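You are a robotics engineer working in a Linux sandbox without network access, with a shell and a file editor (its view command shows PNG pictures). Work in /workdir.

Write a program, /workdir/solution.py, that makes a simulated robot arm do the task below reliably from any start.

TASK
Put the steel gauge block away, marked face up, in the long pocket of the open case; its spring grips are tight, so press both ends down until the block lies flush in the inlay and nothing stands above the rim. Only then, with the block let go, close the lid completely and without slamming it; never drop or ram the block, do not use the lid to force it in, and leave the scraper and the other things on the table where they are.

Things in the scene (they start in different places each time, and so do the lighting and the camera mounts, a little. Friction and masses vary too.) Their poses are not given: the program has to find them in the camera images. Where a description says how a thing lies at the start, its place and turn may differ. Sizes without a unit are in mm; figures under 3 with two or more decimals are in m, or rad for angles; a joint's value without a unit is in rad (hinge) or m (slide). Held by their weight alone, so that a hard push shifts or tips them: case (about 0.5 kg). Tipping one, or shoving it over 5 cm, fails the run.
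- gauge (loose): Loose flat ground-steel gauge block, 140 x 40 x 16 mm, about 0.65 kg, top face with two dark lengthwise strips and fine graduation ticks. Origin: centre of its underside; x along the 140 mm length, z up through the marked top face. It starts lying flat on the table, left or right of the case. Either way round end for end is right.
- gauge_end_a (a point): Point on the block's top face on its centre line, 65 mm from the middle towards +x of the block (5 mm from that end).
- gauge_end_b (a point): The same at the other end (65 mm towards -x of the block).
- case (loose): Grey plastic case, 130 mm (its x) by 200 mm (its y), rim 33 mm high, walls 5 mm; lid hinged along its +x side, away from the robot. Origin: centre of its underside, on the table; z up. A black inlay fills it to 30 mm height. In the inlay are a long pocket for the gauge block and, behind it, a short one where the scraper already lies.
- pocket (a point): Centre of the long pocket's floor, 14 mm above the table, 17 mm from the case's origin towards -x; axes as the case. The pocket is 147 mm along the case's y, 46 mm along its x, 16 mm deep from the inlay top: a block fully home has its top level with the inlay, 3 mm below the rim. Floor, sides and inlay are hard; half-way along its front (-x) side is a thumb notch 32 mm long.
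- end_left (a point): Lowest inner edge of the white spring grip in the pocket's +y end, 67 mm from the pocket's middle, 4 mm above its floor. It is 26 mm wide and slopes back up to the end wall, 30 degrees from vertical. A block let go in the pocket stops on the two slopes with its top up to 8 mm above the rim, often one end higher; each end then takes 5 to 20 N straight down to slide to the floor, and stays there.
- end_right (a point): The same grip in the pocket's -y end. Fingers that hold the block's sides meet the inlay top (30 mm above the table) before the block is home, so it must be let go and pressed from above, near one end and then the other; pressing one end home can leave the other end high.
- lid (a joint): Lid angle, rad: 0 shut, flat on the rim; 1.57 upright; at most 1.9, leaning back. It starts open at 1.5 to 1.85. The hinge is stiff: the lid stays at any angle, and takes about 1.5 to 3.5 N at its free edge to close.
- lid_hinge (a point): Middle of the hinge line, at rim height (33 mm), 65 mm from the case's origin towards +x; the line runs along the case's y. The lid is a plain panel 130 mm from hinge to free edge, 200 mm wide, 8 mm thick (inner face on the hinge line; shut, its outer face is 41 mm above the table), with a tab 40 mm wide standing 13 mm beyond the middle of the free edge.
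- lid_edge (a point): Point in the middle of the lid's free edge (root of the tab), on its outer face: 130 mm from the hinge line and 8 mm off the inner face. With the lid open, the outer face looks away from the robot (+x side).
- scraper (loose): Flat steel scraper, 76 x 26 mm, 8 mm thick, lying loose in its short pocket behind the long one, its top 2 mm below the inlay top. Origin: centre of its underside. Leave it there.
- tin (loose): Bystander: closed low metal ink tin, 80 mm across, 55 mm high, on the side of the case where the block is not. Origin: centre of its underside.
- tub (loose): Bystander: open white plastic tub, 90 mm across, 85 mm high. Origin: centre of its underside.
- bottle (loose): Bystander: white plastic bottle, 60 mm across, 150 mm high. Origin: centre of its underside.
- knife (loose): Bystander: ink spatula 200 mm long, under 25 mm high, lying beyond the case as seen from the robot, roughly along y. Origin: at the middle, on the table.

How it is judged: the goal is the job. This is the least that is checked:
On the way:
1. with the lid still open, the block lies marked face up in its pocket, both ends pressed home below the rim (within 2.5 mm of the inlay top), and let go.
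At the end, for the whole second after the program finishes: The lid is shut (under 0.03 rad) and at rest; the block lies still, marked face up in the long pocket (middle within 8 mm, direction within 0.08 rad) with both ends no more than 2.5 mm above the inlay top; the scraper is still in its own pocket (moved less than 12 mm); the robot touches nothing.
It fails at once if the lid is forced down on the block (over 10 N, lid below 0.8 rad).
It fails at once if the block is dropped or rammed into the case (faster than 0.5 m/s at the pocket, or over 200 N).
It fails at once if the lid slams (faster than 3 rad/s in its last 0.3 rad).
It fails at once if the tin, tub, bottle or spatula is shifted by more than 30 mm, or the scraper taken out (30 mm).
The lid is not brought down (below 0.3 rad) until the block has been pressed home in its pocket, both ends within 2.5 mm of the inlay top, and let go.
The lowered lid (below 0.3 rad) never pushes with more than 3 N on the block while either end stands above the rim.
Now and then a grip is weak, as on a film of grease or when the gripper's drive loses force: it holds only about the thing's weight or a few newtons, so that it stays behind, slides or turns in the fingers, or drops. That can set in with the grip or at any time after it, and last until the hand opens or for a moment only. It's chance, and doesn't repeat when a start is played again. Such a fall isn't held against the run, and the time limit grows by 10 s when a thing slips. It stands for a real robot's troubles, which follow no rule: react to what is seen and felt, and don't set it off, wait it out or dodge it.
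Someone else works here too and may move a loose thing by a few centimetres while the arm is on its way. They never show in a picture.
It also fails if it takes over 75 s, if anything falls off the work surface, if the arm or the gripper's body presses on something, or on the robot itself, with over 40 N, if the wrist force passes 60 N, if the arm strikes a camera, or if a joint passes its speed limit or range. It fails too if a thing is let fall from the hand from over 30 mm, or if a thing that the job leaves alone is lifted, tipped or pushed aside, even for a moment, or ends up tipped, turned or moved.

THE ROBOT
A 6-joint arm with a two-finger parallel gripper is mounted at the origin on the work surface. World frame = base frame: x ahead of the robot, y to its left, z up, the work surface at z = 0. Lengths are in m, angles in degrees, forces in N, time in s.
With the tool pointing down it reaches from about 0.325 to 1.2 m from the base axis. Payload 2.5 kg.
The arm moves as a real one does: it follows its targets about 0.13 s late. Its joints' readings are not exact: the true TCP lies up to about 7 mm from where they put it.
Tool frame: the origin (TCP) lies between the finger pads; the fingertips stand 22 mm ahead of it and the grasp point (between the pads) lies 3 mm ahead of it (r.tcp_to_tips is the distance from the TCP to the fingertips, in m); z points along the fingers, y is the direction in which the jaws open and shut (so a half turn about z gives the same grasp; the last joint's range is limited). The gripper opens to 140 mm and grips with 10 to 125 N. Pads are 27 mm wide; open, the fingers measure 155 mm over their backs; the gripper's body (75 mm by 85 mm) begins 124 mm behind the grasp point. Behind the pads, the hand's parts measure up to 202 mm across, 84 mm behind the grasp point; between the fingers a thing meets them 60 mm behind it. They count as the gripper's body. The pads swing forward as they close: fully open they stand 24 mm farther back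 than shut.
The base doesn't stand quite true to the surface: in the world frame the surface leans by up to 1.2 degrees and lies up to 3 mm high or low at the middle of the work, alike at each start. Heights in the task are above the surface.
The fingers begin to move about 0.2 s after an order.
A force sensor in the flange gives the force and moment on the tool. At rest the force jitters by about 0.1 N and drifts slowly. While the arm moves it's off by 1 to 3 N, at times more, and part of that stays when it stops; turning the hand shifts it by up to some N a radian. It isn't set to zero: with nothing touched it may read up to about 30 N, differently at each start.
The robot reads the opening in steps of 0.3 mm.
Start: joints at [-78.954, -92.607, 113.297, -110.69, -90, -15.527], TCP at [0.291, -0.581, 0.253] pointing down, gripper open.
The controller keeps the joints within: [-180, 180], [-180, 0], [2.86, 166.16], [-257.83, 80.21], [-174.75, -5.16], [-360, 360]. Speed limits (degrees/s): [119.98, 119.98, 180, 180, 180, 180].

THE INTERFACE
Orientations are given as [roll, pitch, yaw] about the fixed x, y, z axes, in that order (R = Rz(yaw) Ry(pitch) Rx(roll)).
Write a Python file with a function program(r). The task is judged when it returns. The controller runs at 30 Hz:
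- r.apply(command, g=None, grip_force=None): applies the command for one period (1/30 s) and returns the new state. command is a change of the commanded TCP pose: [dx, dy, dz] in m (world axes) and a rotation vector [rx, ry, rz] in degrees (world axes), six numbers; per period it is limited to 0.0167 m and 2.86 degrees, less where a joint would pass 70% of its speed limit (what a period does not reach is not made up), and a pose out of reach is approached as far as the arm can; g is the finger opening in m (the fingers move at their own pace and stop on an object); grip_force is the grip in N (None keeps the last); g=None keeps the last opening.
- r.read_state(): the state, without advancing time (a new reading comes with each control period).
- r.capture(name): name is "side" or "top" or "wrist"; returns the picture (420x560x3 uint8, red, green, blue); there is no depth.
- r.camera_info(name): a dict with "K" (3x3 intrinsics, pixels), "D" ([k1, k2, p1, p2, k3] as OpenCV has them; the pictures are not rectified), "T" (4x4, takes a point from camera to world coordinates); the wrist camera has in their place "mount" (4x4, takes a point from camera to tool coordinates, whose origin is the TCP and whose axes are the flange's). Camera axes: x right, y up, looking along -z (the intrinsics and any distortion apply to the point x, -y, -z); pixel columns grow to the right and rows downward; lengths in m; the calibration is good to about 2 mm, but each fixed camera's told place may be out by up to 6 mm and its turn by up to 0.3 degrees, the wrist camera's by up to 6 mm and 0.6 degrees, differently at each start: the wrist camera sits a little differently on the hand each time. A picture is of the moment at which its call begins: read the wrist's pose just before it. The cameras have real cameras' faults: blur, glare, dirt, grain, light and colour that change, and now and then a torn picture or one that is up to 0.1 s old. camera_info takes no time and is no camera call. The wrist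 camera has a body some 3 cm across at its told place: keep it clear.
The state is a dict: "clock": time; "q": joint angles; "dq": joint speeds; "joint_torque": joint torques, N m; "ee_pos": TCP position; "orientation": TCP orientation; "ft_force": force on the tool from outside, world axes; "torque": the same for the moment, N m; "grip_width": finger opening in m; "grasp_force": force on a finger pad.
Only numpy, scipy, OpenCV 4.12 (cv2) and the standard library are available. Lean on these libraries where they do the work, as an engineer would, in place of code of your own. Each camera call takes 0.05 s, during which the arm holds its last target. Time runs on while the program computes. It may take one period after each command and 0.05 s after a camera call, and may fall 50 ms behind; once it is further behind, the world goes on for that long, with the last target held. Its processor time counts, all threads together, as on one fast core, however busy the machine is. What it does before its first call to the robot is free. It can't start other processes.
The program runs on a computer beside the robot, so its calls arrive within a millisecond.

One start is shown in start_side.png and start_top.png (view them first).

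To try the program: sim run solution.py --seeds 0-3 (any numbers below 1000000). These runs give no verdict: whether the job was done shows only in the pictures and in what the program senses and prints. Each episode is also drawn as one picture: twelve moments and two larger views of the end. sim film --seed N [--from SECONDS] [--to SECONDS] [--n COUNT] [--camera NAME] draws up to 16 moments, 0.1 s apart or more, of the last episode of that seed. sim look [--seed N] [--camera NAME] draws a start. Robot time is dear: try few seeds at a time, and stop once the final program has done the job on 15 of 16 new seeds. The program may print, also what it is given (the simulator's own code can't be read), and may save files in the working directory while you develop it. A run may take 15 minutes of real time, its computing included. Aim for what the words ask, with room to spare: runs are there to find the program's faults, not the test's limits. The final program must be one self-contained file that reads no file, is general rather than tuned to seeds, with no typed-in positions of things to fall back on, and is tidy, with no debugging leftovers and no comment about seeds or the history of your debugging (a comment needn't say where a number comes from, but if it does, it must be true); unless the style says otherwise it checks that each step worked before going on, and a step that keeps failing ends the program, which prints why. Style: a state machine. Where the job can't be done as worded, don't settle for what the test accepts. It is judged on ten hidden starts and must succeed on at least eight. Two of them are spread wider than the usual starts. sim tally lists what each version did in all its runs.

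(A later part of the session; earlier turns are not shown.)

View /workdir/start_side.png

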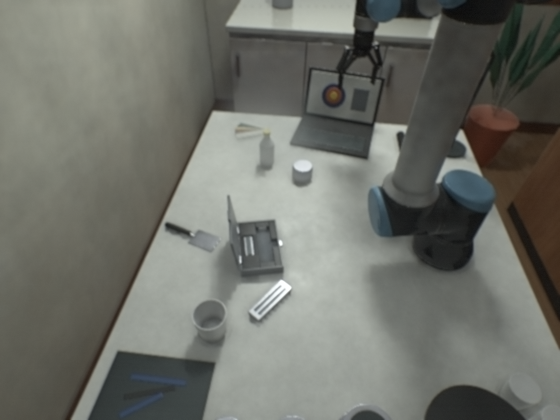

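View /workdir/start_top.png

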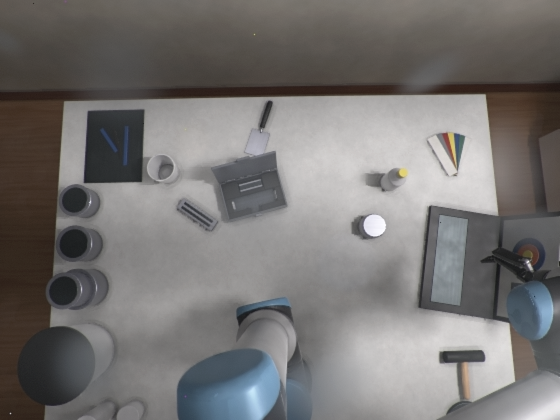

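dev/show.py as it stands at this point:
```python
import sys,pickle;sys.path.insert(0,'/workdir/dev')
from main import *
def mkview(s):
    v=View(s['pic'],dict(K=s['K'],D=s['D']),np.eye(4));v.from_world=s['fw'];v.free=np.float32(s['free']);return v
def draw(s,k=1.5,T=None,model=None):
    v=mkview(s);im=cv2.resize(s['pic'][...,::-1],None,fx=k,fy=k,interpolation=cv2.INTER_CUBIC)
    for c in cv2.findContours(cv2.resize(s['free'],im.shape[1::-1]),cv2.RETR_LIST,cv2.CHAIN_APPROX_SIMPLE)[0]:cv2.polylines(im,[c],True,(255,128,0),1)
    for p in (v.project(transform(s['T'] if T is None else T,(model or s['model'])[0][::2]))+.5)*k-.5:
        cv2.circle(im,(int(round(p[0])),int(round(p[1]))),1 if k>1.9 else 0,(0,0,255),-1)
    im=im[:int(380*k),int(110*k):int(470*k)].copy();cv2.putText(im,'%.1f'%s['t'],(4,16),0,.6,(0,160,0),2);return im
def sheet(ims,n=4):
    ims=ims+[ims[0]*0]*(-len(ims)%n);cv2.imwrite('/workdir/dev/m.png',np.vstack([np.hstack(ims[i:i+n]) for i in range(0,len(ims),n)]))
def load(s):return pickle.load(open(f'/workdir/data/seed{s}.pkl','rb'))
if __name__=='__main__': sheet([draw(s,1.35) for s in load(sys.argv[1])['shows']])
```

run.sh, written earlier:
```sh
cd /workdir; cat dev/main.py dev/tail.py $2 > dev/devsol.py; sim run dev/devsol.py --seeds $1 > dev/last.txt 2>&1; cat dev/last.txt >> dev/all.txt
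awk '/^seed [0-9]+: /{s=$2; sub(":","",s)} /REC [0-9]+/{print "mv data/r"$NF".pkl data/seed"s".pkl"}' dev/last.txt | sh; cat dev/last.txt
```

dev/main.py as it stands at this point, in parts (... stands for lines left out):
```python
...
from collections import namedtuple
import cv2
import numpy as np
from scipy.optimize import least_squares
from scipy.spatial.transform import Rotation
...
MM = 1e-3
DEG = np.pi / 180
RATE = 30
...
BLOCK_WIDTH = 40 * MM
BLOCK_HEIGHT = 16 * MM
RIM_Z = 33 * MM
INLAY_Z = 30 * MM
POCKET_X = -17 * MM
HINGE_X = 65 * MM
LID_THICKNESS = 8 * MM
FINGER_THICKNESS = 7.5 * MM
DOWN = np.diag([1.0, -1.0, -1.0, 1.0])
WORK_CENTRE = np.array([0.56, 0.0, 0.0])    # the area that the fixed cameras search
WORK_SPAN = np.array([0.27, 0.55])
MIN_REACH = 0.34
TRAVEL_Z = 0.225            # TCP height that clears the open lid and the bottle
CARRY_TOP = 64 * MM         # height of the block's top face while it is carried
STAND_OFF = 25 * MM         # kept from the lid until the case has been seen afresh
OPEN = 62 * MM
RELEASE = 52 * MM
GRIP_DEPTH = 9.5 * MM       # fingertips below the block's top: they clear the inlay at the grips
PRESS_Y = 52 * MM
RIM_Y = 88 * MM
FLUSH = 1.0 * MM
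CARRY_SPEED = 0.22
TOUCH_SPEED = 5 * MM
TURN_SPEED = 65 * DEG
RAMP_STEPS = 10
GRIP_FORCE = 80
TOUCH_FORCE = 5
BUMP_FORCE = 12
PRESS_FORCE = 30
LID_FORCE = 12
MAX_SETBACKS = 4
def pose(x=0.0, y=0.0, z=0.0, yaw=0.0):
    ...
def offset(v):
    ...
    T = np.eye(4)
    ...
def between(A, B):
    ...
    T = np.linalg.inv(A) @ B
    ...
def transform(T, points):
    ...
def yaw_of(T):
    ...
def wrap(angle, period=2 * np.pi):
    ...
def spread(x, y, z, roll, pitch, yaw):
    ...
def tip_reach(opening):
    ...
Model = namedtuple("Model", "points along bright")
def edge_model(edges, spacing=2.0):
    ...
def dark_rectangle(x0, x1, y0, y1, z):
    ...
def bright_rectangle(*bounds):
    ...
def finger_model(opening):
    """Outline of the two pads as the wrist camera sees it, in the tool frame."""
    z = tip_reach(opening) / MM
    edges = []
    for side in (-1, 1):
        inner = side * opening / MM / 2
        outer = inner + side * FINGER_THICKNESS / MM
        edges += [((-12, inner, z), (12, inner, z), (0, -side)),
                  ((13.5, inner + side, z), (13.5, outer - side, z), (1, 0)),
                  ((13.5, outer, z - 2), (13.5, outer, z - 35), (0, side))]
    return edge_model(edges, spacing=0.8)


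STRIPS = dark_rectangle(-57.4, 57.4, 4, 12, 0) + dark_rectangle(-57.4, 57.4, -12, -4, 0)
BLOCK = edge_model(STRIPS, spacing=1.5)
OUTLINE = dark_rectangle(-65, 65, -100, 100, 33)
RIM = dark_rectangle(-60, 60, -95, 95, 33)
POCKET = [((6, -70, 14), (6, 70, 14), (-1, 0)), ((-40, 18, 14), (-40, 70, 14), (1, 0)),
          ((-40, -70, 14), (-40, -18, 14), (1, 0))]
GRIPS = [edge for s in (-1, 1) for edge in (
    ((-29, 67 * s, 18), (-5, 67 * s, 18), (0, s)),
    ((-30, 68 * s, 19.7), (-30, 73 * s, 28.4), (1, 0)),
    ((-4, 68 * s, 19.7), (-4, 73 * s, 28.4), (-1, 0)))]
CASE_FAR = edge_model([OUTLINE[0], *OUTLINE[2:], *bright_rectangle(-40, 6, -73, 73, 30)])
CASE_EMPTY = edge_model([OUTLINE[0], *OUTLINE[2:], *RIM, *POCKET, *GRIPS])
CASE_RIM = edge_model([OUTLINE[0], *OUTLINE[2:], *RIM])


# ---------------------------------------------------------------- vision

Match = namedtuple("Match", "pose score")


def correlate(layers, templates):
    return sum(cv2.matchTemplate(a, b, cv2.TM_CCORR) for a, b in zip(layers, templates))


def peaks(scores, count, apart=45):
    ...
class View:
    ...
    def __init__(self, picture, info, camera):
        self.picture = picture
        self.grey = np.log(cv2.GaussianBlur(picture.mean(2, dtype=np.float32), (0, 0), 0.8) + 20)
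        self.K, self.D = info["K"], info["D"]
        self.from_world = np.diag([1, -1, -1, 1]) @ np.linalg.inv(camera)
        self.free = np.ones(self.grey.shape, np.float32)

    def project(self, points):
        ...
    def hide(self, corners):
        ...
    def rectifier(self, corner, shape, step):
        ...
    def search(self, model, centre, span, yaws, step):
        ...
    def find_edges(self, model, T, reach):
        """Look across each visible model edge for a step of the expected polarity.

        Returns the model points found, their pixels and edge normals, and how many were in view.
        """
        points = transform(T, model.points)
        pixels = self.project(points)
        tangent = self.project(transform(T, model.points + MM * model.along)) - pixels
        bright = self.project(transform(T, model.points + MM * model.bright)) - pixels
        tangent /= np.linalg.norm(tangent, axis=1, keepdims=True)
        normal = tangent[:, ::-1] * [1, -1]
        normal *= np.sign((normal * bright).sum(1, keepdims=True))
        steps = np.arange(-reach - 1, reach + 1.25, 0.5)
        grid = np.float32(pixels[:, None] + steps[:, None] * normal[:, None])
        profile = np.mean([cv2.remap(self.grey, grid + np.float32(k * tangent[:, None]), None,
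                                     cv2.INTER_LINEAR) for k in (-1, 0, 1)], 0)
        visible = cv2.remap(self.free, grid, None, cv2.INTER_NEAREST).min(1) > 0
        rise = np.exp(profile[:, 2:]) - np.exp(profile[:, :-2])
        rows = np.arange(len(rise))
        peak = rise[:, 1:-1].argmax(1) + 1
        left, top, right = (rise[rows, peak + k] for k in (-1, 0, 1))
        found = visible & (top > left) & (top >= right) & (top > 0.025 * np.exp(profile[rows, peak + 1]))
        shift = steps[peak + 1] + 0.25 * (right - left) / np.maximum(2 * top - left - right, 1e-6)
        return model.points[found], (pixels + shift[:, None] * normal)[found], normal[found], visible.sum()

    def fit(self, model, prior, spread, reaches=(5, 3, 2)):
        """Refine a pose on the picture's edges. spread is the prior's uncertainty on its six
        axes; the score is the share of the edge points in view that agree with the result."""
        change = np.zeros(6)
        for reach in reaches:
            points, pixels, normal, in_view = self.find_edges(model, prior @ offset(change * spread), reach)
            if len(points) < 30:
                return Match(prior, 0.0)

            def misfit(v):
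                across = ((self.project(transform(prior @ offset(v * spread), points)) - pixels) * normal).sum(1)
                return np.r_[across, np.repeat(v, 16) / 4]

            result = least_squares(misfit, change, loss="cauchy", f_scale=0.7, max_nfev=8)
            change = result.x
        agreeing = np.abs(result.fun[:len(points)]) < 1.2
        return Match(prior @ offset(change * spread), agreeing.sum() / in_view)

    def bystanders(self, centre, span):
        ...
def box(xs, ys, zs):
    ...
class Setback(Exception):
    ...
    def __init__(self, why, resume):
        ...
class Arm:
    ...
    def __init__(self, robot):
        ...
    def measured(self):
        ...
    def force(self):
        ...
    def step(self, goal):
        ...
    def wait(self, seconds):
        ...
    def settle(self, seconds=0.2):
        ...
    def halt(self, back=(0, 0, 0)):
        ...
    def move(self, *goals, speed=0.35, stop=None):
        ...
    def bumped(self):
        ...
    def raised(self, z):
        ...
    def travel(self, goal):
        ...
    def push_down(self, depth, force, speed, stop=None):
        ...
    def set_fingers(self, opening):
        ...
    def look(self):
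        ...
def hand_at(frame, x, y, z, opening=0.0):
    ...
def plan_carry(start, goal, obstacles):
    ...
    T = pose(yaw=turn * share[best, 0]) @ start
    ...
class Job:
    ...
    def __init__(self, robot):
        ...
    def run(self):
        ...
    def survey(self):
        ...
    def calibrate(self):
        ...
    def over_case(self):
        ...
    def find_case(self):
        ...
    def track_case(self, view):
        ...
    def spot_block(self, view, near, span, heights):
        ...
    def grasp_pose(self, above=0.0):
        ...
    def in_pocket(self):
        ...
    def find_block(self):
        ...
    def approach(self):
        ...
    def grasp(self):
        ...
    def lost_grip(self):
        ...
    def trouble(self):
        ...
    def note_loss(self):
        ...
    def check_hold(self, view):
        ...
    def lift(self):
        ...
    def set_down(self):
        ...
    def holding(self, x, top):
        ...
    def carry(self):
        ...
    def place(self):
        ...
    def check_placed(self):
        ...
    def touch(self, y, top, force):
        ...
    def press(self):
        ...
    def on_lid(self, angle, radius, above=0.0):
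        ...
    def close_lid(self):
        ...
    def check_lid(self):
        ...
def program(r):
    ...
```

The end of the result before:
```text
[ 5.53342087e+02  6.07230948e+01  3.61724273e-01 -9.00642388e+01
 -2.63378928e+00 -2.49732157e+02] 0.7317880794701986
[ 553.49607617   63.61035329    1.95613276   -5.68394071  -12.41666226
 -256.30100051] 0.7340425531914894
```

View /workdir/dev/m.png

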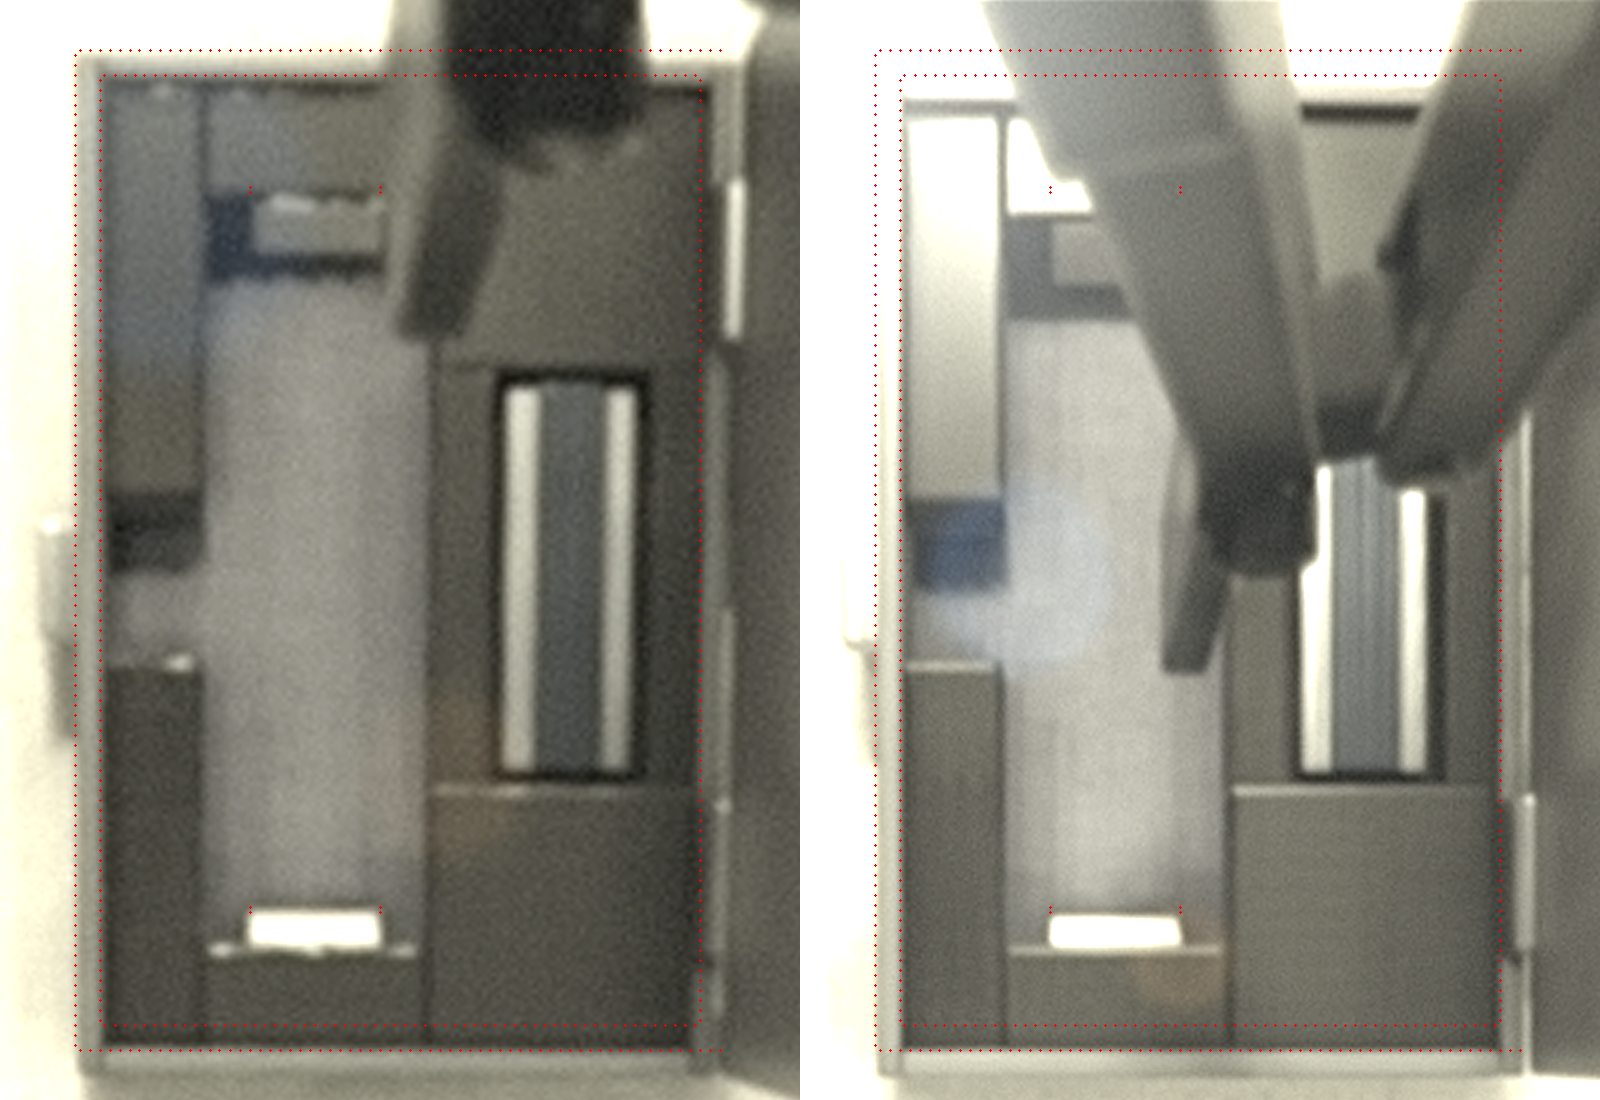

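```bash
cd /workdir; cat > dev/collect.py <<'E'
def _fc(self):
    arm=self.arm
    arm.travel(hand_at(self.case, POCKET_X - 10*MM, 65*MM, TRAVEL_Z-0.02)); SHOW(arm.look(),CASE_EMPTY,self.case)
    arm.move(hand_at(self.case, POCKET_X - 15*MM, 20 * MM, 75 * MM, OPEN)); SHOW(arm.look(),CASE_EMPTY,self.case)
Job.find_case=_fc
E
bash dev/run.sh 3-10 dev/collect.py | grep -E "seed|fing|surv"; cd dev; python3 -c "
from show import *
sheet([draw(s,1.3) for k in range(3,11) for s in load(k)['shows'][1:]])"; for k in 3 4 5 6 7 8 9 10; do cp ../data/seed$k.pkl ../data/seedc$k.pkl; done
```

View /workdir/dev/m.png

```text
seed 3: ran (6.55 s, 0.23 s of it while the program computed)
    0.3 survey top [572.0 -100.0 0.0 | 0.00 0.00 0.00] s=0.52 [482.0 -348.0 16.0 | 0.00 0.00 84.00] s=0.81
    2.6 fingers [0.0 0.7 0.0 | 0.00 0.00 0.00] s=0.78 [0.2 0.5 -0.6 | -0.14 -0.02 0.01] s=0.97
seed 4: ran (6.39 s, 0.24 s of it while the program computed)
    0.3 survey top [436.0 -108.0 0.0 | 0.00 0.00 -12.00] s=0.73 [446.0 420.0 16.0 | 0.00 0.00 30.00] s=0.72
    2.5 fingers [2.1 0.0 0.0 | 0.00 0.00 0.00] s=0.71 [1.4 0.5 6.6 | -0.18 -0.02 -0.35] s=1.00
seed 5: ran (6.84 s, 0.16 s of it while the program computed)
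    0.2 survey top [628.0 40.0 0.0 | 0.00 0.00 -6.00] s=0.73 [521.0 -336.0 16.0 | 0.00 0.00 102.00] s=0.81
    2.8 fingers [4.9 1.4 0.0 | 0.00 0.00 0.00] s=0.76 [4.4 2.0 4.0 | -0.27 0.07 0.49] s=1.00
seed 6: ran (7.05 s, 0.23 s of it while the program computed)
    0.3 survey top [620.0 72.0 0.0 | 0.00 0.00 -6.00] s=0.80 [515.0 -306.0 16.0 | 0.00 0.00 126.00] s=0.77
    3.0 fingers [-2.1 2.1 0.0 | 0.00 0.00 0.00] s=0.73 [-0.5 2.1 -2.8 | -0.21 -0.03 -0.26] s=1.00
seed 7: ran (6.71 s, 0.23 s of it while the program computed)
    0.3 survey top [600.0 -32.0 0.0 | 0.00 0.00 -6.00] s=0.55 [401.0 264.0 16.0 | 0.00 0.00 174.00] s=0.83
    2.7 fingers [-2.8 -0.7 0.0 | 0.00 0.00 0.00] s=0.68 [-1.2 -0.4 1.6 | 0.20 -0.01 -0.47] s=0.88
seed 8: ran (6.98 s, 0.13 s of it while the program computed)
    0.2 survey top [428.0 168.0 0.0 | 0.00 0.00 12.00] s=0.78 [425.0 -270.0 16.0 | 0.00 0.00 126.00] s=0.84
    2.9 fingers [-2.1 -1.4 0.0 | 0.00 0.00 0.00] s=0.73 [-1.6 -1.3 0.5 | -0.30 -0.01 0.34] s=0.97
seed 9: ran (6.68 s, 0.2 s of it while the program computed)
    0.2 survey top [540.0 8.0 0.0 | 0.00 0.00 12.00] s=0.73 [539.0 -363.0 16.0 | 0.00 0.00 66.00] s=0.74
    2.7 fingers [0.0 2.8 0.0 | 0.00 0.00 0.00] s=0.75 [0.6 3.0 0.3 | -0.31 0.03 0.21] s=1.00
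seed 10: ran (7.08 s, 0.1 s of it while the program computed)
    0.2 survey top [624.0 148.0 0.0 | 0.00 0.00 -18.00] s=0.73 [497.0 -255.0 16.0 | 0.00 0.00 162.00] s=0.79
    3.0 fingers [-2.8 -3.5 0.0 | 0.00 0.00 0.00] s=0.67 [-3.2 -3.6 4.4 | -0.06 0.02 0.13] s=0.93
seed 3 drawn, picture: /workdir/pics/film_12_3.png
seed 4 drawn, picture: /workdir/pics/film_12_4.png
seed 5 drawn, picture: /workdir/pics/film_12_5.png
seed 6 drawn, picture: /workdir/pics/film_12_6.png
seed 7 drawn, picture: /workdir/pics/film_12_7.png
seed 8 drawn, picture: /workdir/pics/film_12_8.png
seed 9 drawn, picture: /workdir/pics/film_12_9.png
seed 10 drawn, picture: /workdir/pics/film_12_10.png
```

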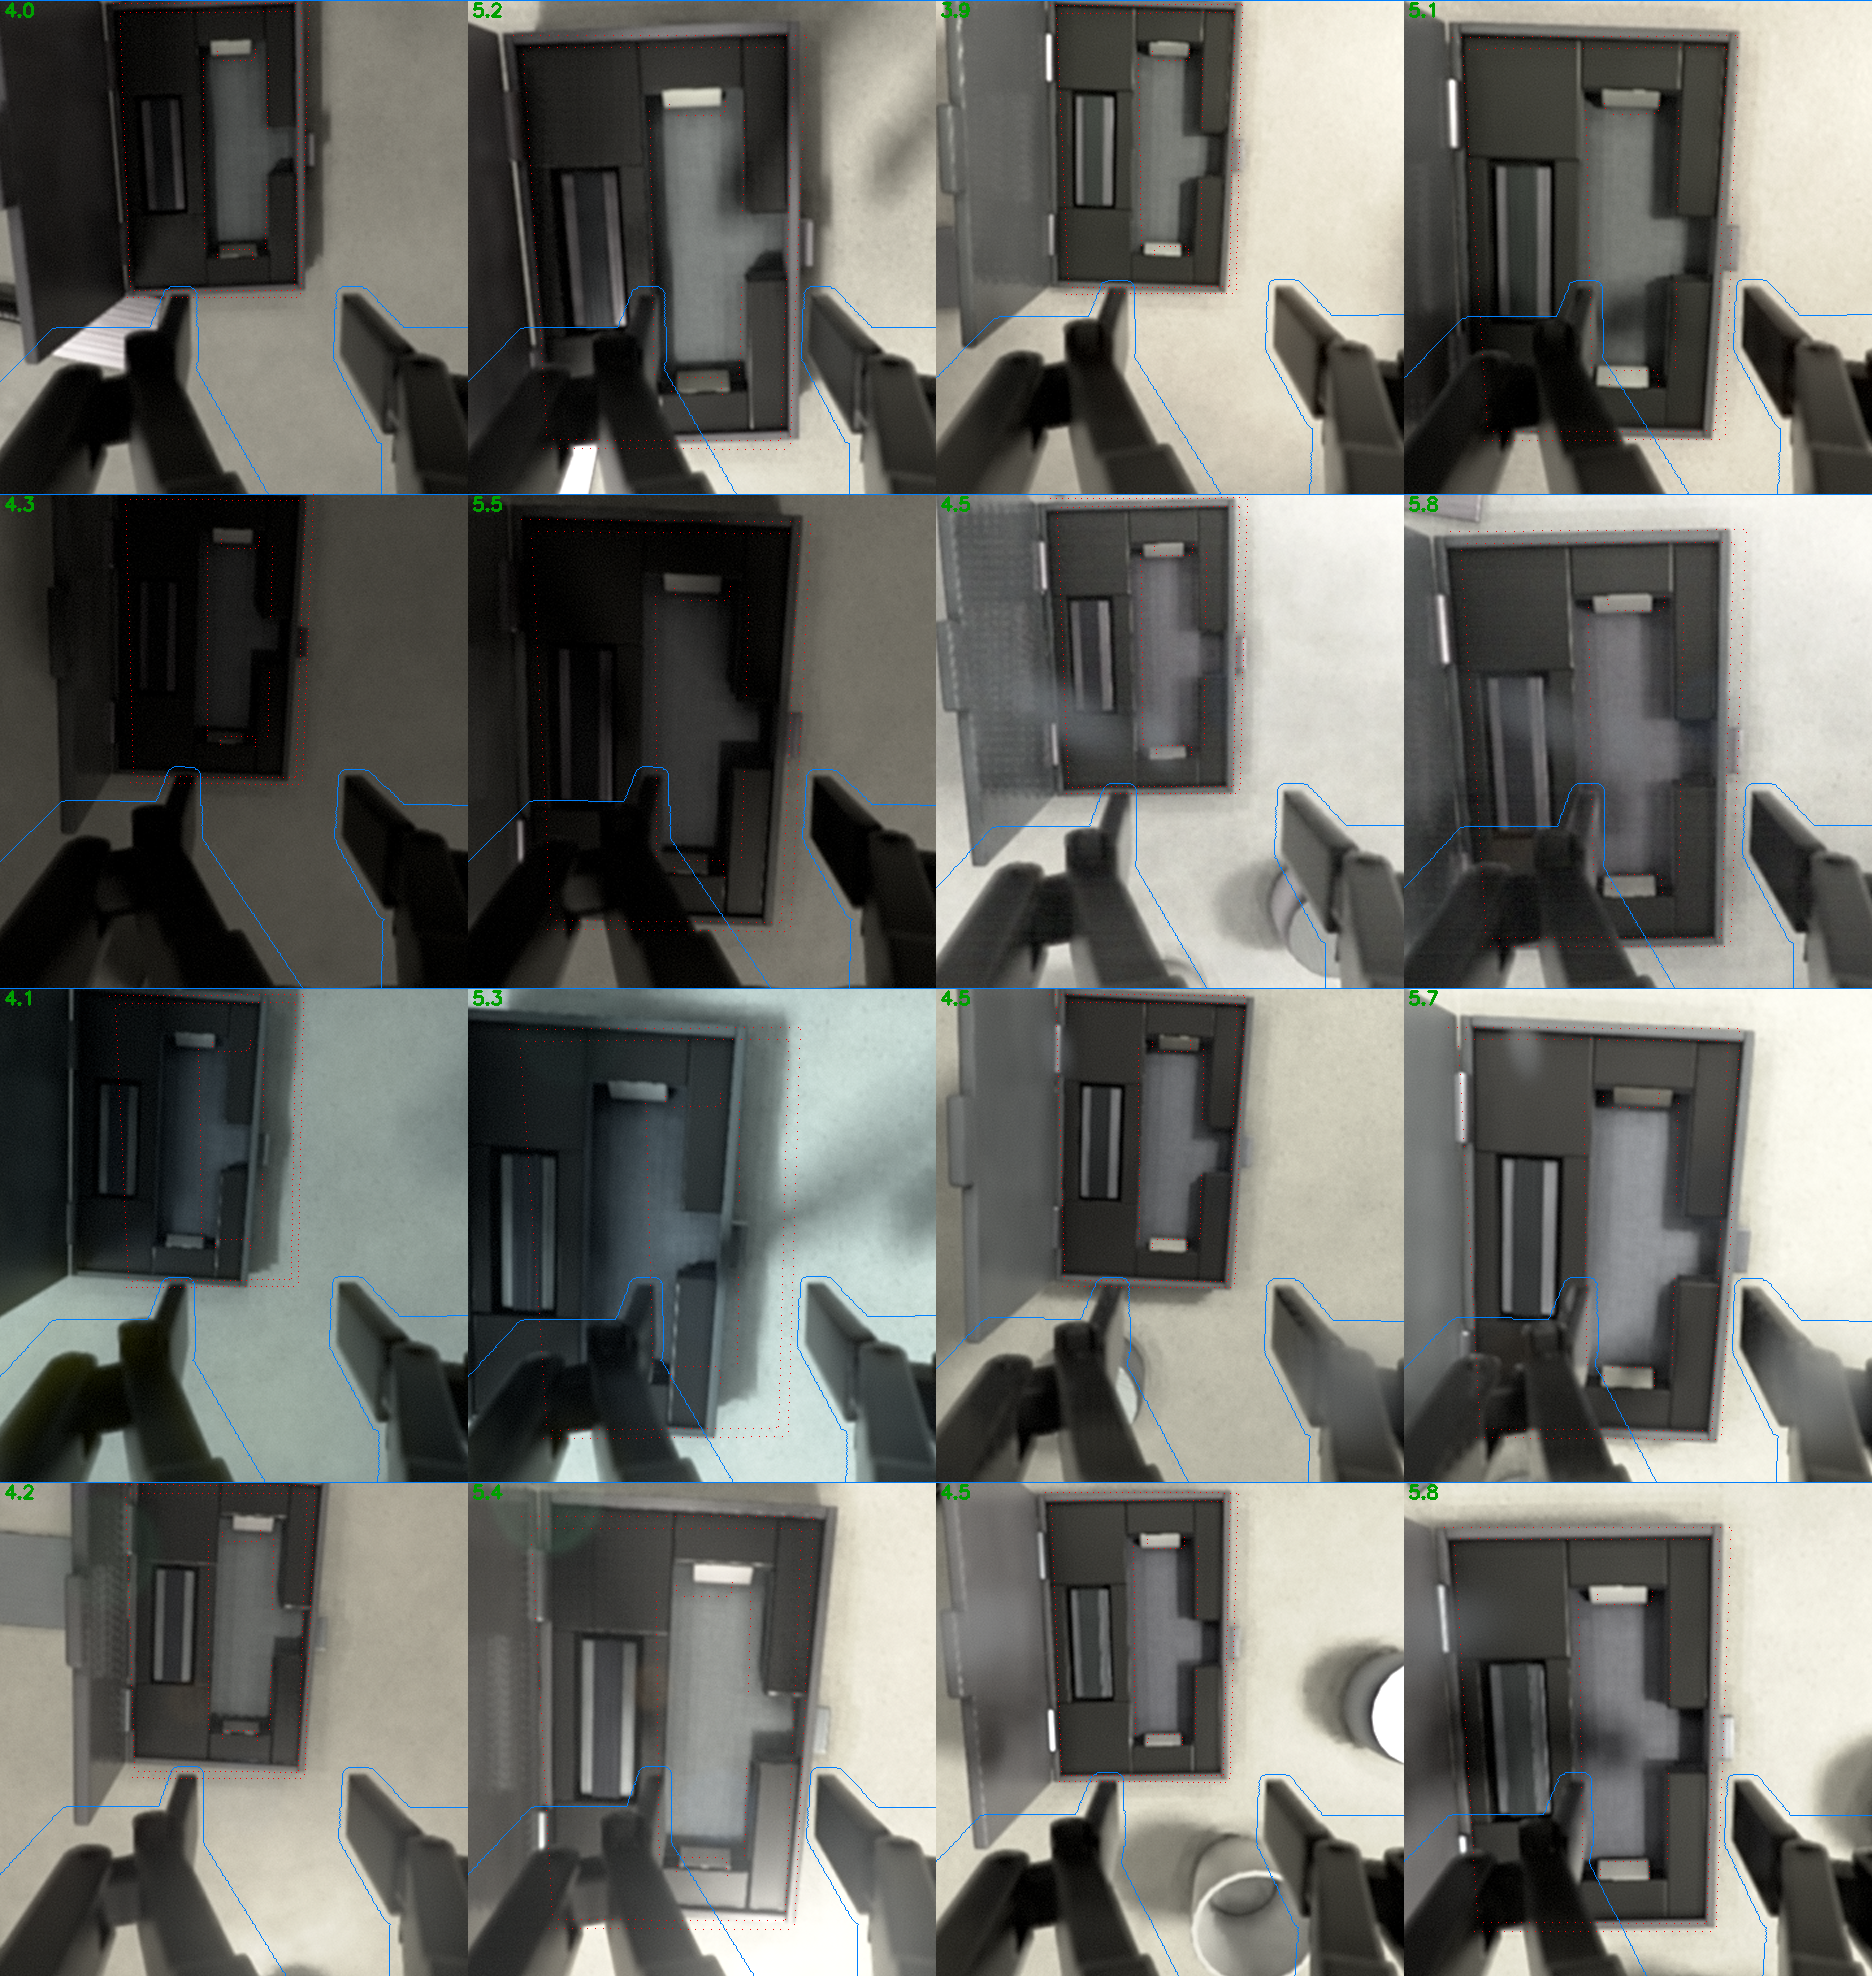

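```bash
cd /workdir; grep -o "upsets.*" dev/last.txt; python3 - <<'E'
s=open('dev/main.py').read()
a=s.index('POCKET = [((6');b=s.index('# ---------------------------------------------------------------- vision')
s=s[:a]+'''GRIPS = [edge for s in (-1, 1) for edge in (
    ((-29, 67 * s, 18), (-5, 67 * s, 18), (0, s)),
    ((-29, 73.5 * s, 29.3), (-5, 73.5 * s, 29.3), (0, -s)),
    ((-30, 68 * s, 19.7), (-30, 73 * s, 28.4), (1, 0)),
    ((-4, 68 * s, 19.7), (-4, 73 * s, 28.4), (-1, 0)))]
SCRAPER = bright_rectangle(21, 27, -38, 38, 28) + bright_rectangle(41, 47, -38, 38, 28)
CASE_FAR = edge_model([OUTLINE[0], *OUTLINE[2:], *bright_rectangle(-40, 6, -73, 73, 30)])
CASE_ROUGH = edge_model(RIM + 2 * GRIPS + SCRAPER)
CASE_FINE = edge_model([OUTLINE[0], *OUTLINE[2:], *RIM, *GRIPS])


'''+s[b:]
s=s.replace('''        self.grey = np.log(cv2.GaussianBlur(picture.mean(2, dtype=np.float32), (0, 0), 0.8) + 20)
''','''        grey = cv2.GaussianBlur(picture.mean(2, dtype=np.float32), (0, 0), 0.8)
        self.grey = np.log(grey + np.float32(0.12 * np.percentile(grey[::4, ::4], 80) + 1))
''')
s=s.replace('''        peak = rise[:, 1:-1].argmax(1) + 1
''','''        peak = (profile[:, 3:-1] - profile[:, 1:-3]).argmax(1) + 1
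        peak += np.argmax([rise[rows, np.clip(peak + k, 1, len(steps) - 4)] for k in (-1, 0, 1)], 0) - 1
        peak = np.clip(peak, 1, len(steps) - 4)
''')
a=s.index('            def misfit(v)');b=s.index('        return Match(prior @ offset(change * spread), agree')
s=s[:a]+'''            def across(v):
                return ((self.project(transform(prior @ offset(v * spread), points)) - pixels) * normal).sum(1)

            def misfit(v):
                return np.r_[np.arcsinh(2 * across(v)) / 3, v]

            change = least_squares(misfit, change, max_nfev=8).x
        agreeing = np.abs(across(change)) < 1.2
'''+s[b:]
s=s.replace("np.arcsinh(2 * across(v)) / 3","np.arctan(across(v)) / 1.5")
open('dev/main.py','w').write(s)
E
cd dev; cat > t3.py <<'E'
from show import *
import time
ims=[]
edges=[OUTLINE[0], *OUTLINE[2:], *RIM, *GRIPS]
np.set_printoptions(linewidth=200,precision=1,suppress=True)
for k in [2]+['c%d'%i for i in range(3,11)]:
    S=load(k)['shows'][1:3]
    T=S[0]['T'] if k!=2 else pose(.552,.064,0,-.2)
    for i,s in enumerate(S):
        v=mkview(s);t=time.time()
        r=v.search(CASE_ROUGH,T[:3,3],[60*MM,8*MM][i],yaw_of(T)+[np.arange(-16,17,2)*DEG,[0]][i],[2*MM,1.5*MM][i])
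        m=v.fit(CASE_FINE,r.pose,spread(3,3,[5,2][i],.6,.6,1.5),(3,3,2));T=m.pose
        res=[]
        for e in edges:
            em=edge_model([e]);p,px,n,nv=v.find_edges(em,T,2)
            res.append(np.median(((px-v.project(transform(T,p)))*n).sum(1)) if len(p)>2 else np.nan)
        print(k,'%.2f %.2f'%(r.score,m.score),T[:3,3]*1e3,Rotation.from_matrix(T[:3,:3]).as_euler('xyz',degrees=True),np.array(res),'%.2f'%(time.time()-t))
        if k!=2:ims.append(draw(dict(s,pic=np.uint8(255*(s['pic']/np.percentile(s['pic'],90)).clip(0,1)**.6)),1.3,T,CASE_FINE))
sheet(ims)
E
python3 t3.py
```

View /workdir/dev/m.png

```text
upsets: ['gauge was moved 25 mm at 0.9 s']
2 0.73 0.68 [552.6  58.7   2.2] [ -0.2  -0.1 -14.6] [-0.   1.3 -1.1  0.1  0.  -0.1  0.4 -0.  -0.9  nan -0.5 -0.4  0.4  nan  nan] 0.21
2 0.49 0.74 [552.   58.8   2.2] [ -0.1  -0.2 -14.7] [-0.2  1.  -1.2  0.2  0.  -0.3  nan -0.4 -0.4 -0.4 -0.7  nan  nan  nan  nan] 0.07
c3 0.84 0.64 [ 572.9 -103.2    1.9] [ 0.1 -0.2  2.2] [ 0.1  nan -0.3  0.  -0.  -0.   0.2  0.  -0.4 -0.4  nan -0.1 -0.2 -0.7 -0.4] 0.21
c3 0.68 0.54 [ 571.7 -103.5    1.7] [-0.1 -0.3  2.2] [ 0.2  0.2 -0.2 -0.   0.1 -0.1  0.2 -0.1 -0.3 -0.7  nan -0.   0.  -0.9  nan] 0.07
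c4 0.84 0.83 [ 439.1 -112.3    3.8] [ -0.1  -0.  -14.2] [-0.5  nan  0.2  0.4 -0.1  0.1 -0.   0.3 -0.2 -0.7 -0.6 -0.2 -0.5 -0.8 -0.6] 0.21
c4 0.69 0.80 [ 438.2 -112.6    3. ] [ -0.2  -0.  -14.2] [-0.5 -0.  -0.1  0.4  0.   0.2  0.1  0.2  0.5  nan -1.1  0.2  nan  nan  nan] 0.08
c5 0.75 0.70 [635.1  35.    1.8] [-0.1 -0.1 -7.7] [-0.3  nan -0.6  0.5  0.1  nan  0.5 -0.1  nan  nan  nan  0.2 -0.1 -0.3 -0. ] 0.21
c5 0.62 0.76 [634.1  34.7   0.9] [-0.  -0.1 -7.7] [-0.4  0.4 -0.3  0.5 -0.1 -0.1  0.5 -0.4  0.6 -0.   nan  0.2  nan  nan  nan] 0.07
c6 0.80 0.82 [626.   72.5   0.7] [-0.2  0.  -5.1] [-0.6 -0.  -0.   0.4 -0.1  0.2  0.   0.   0.1 -0.6 -0.5  0.6 -0.5 -0.4 -0.3] 0.22
c6 0.70 0.84 [625.   72.1   0.5] [ 0.1 -0.  -5.1] [-0.7  0.  -0.3  0.5 -0.   0.1  0.3 -0.2 -0.4 -0.8  nan  0.6 -0.2 -0.3  nan] 0.08
c7 0.82 0.58 [629.4 -39.4   2.6] [ -0.2   0.  -10.2] [ 1.6  0.9 -0.3 -0.  -0.2 -0.   0.2 -0.2 -0.2  nan -0.3  0.1 -0.   nan -0.6] 0.21
c7 0.53 0.56 [629.9 -40.3   2.3] [  0.1   0.2 -10.2] [ 1.  -0.3  nan -0.   0.   0.1  nan -0.3 -0.   nan -0.6  nan  nan  nan  nan] 0.07
c8 0.87 0.72 [426.3 165.8   2.1] [-0.1 -0.   9.3] [-0.2  0.   0.4  0.1 -0.2  0.1 -0.1 -0.1  0.2 -0.5  nan  0.4 -0.7  nan -0.3] 0.20
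c8 0.71 0.83 [426.1 165.4   1.8] [0.3 0.2 9.3] [-0.3  0.   0.4  0.2 -0.2  0.2 -0.4 -0.3  0.7 -0.5 -1.3  0.7  0.1  nan  nan] 0.07
c9 0.73 0.83 [537.2  -0.8   2.8] [-0.2  0.   9.2] [-0.   nan -0.5  0.1 -0.   nan  0.4 -0.  -0.3 -0.3 -0.5  0.  -0.3 -0.  -0.1] 0.17
c9 0.65 0.73 [536.2  -0.1   2.3] [-0.1  0.1  9.2] [-0.3  0.8  nan  0.2 -0.  -0.3  0.3 -0.   0.2 -0.4 -0.6 -0.1  1.5  0.2  nan] 0.06
c10 0.83 0.75 [626.6 146.5   0.4] [ -0.  -0. -17.] [-0.6  1.  -0.   0.2 -0.3 -0.1  0.1 -0.1  0.4 -0.8 -0.7  0.5 -0.7 -0.3  nan] 0.21
c10 0.69 0.70 [625.5 146.5  -0.5] [  0.3   0.  -17.1] [-0.4  1.1 -0.3  0.5  0.  -0.1  0.1 -0.3 -0.4  nan -1.3  0.9 -0.5  nan -0.5] 0.08
```

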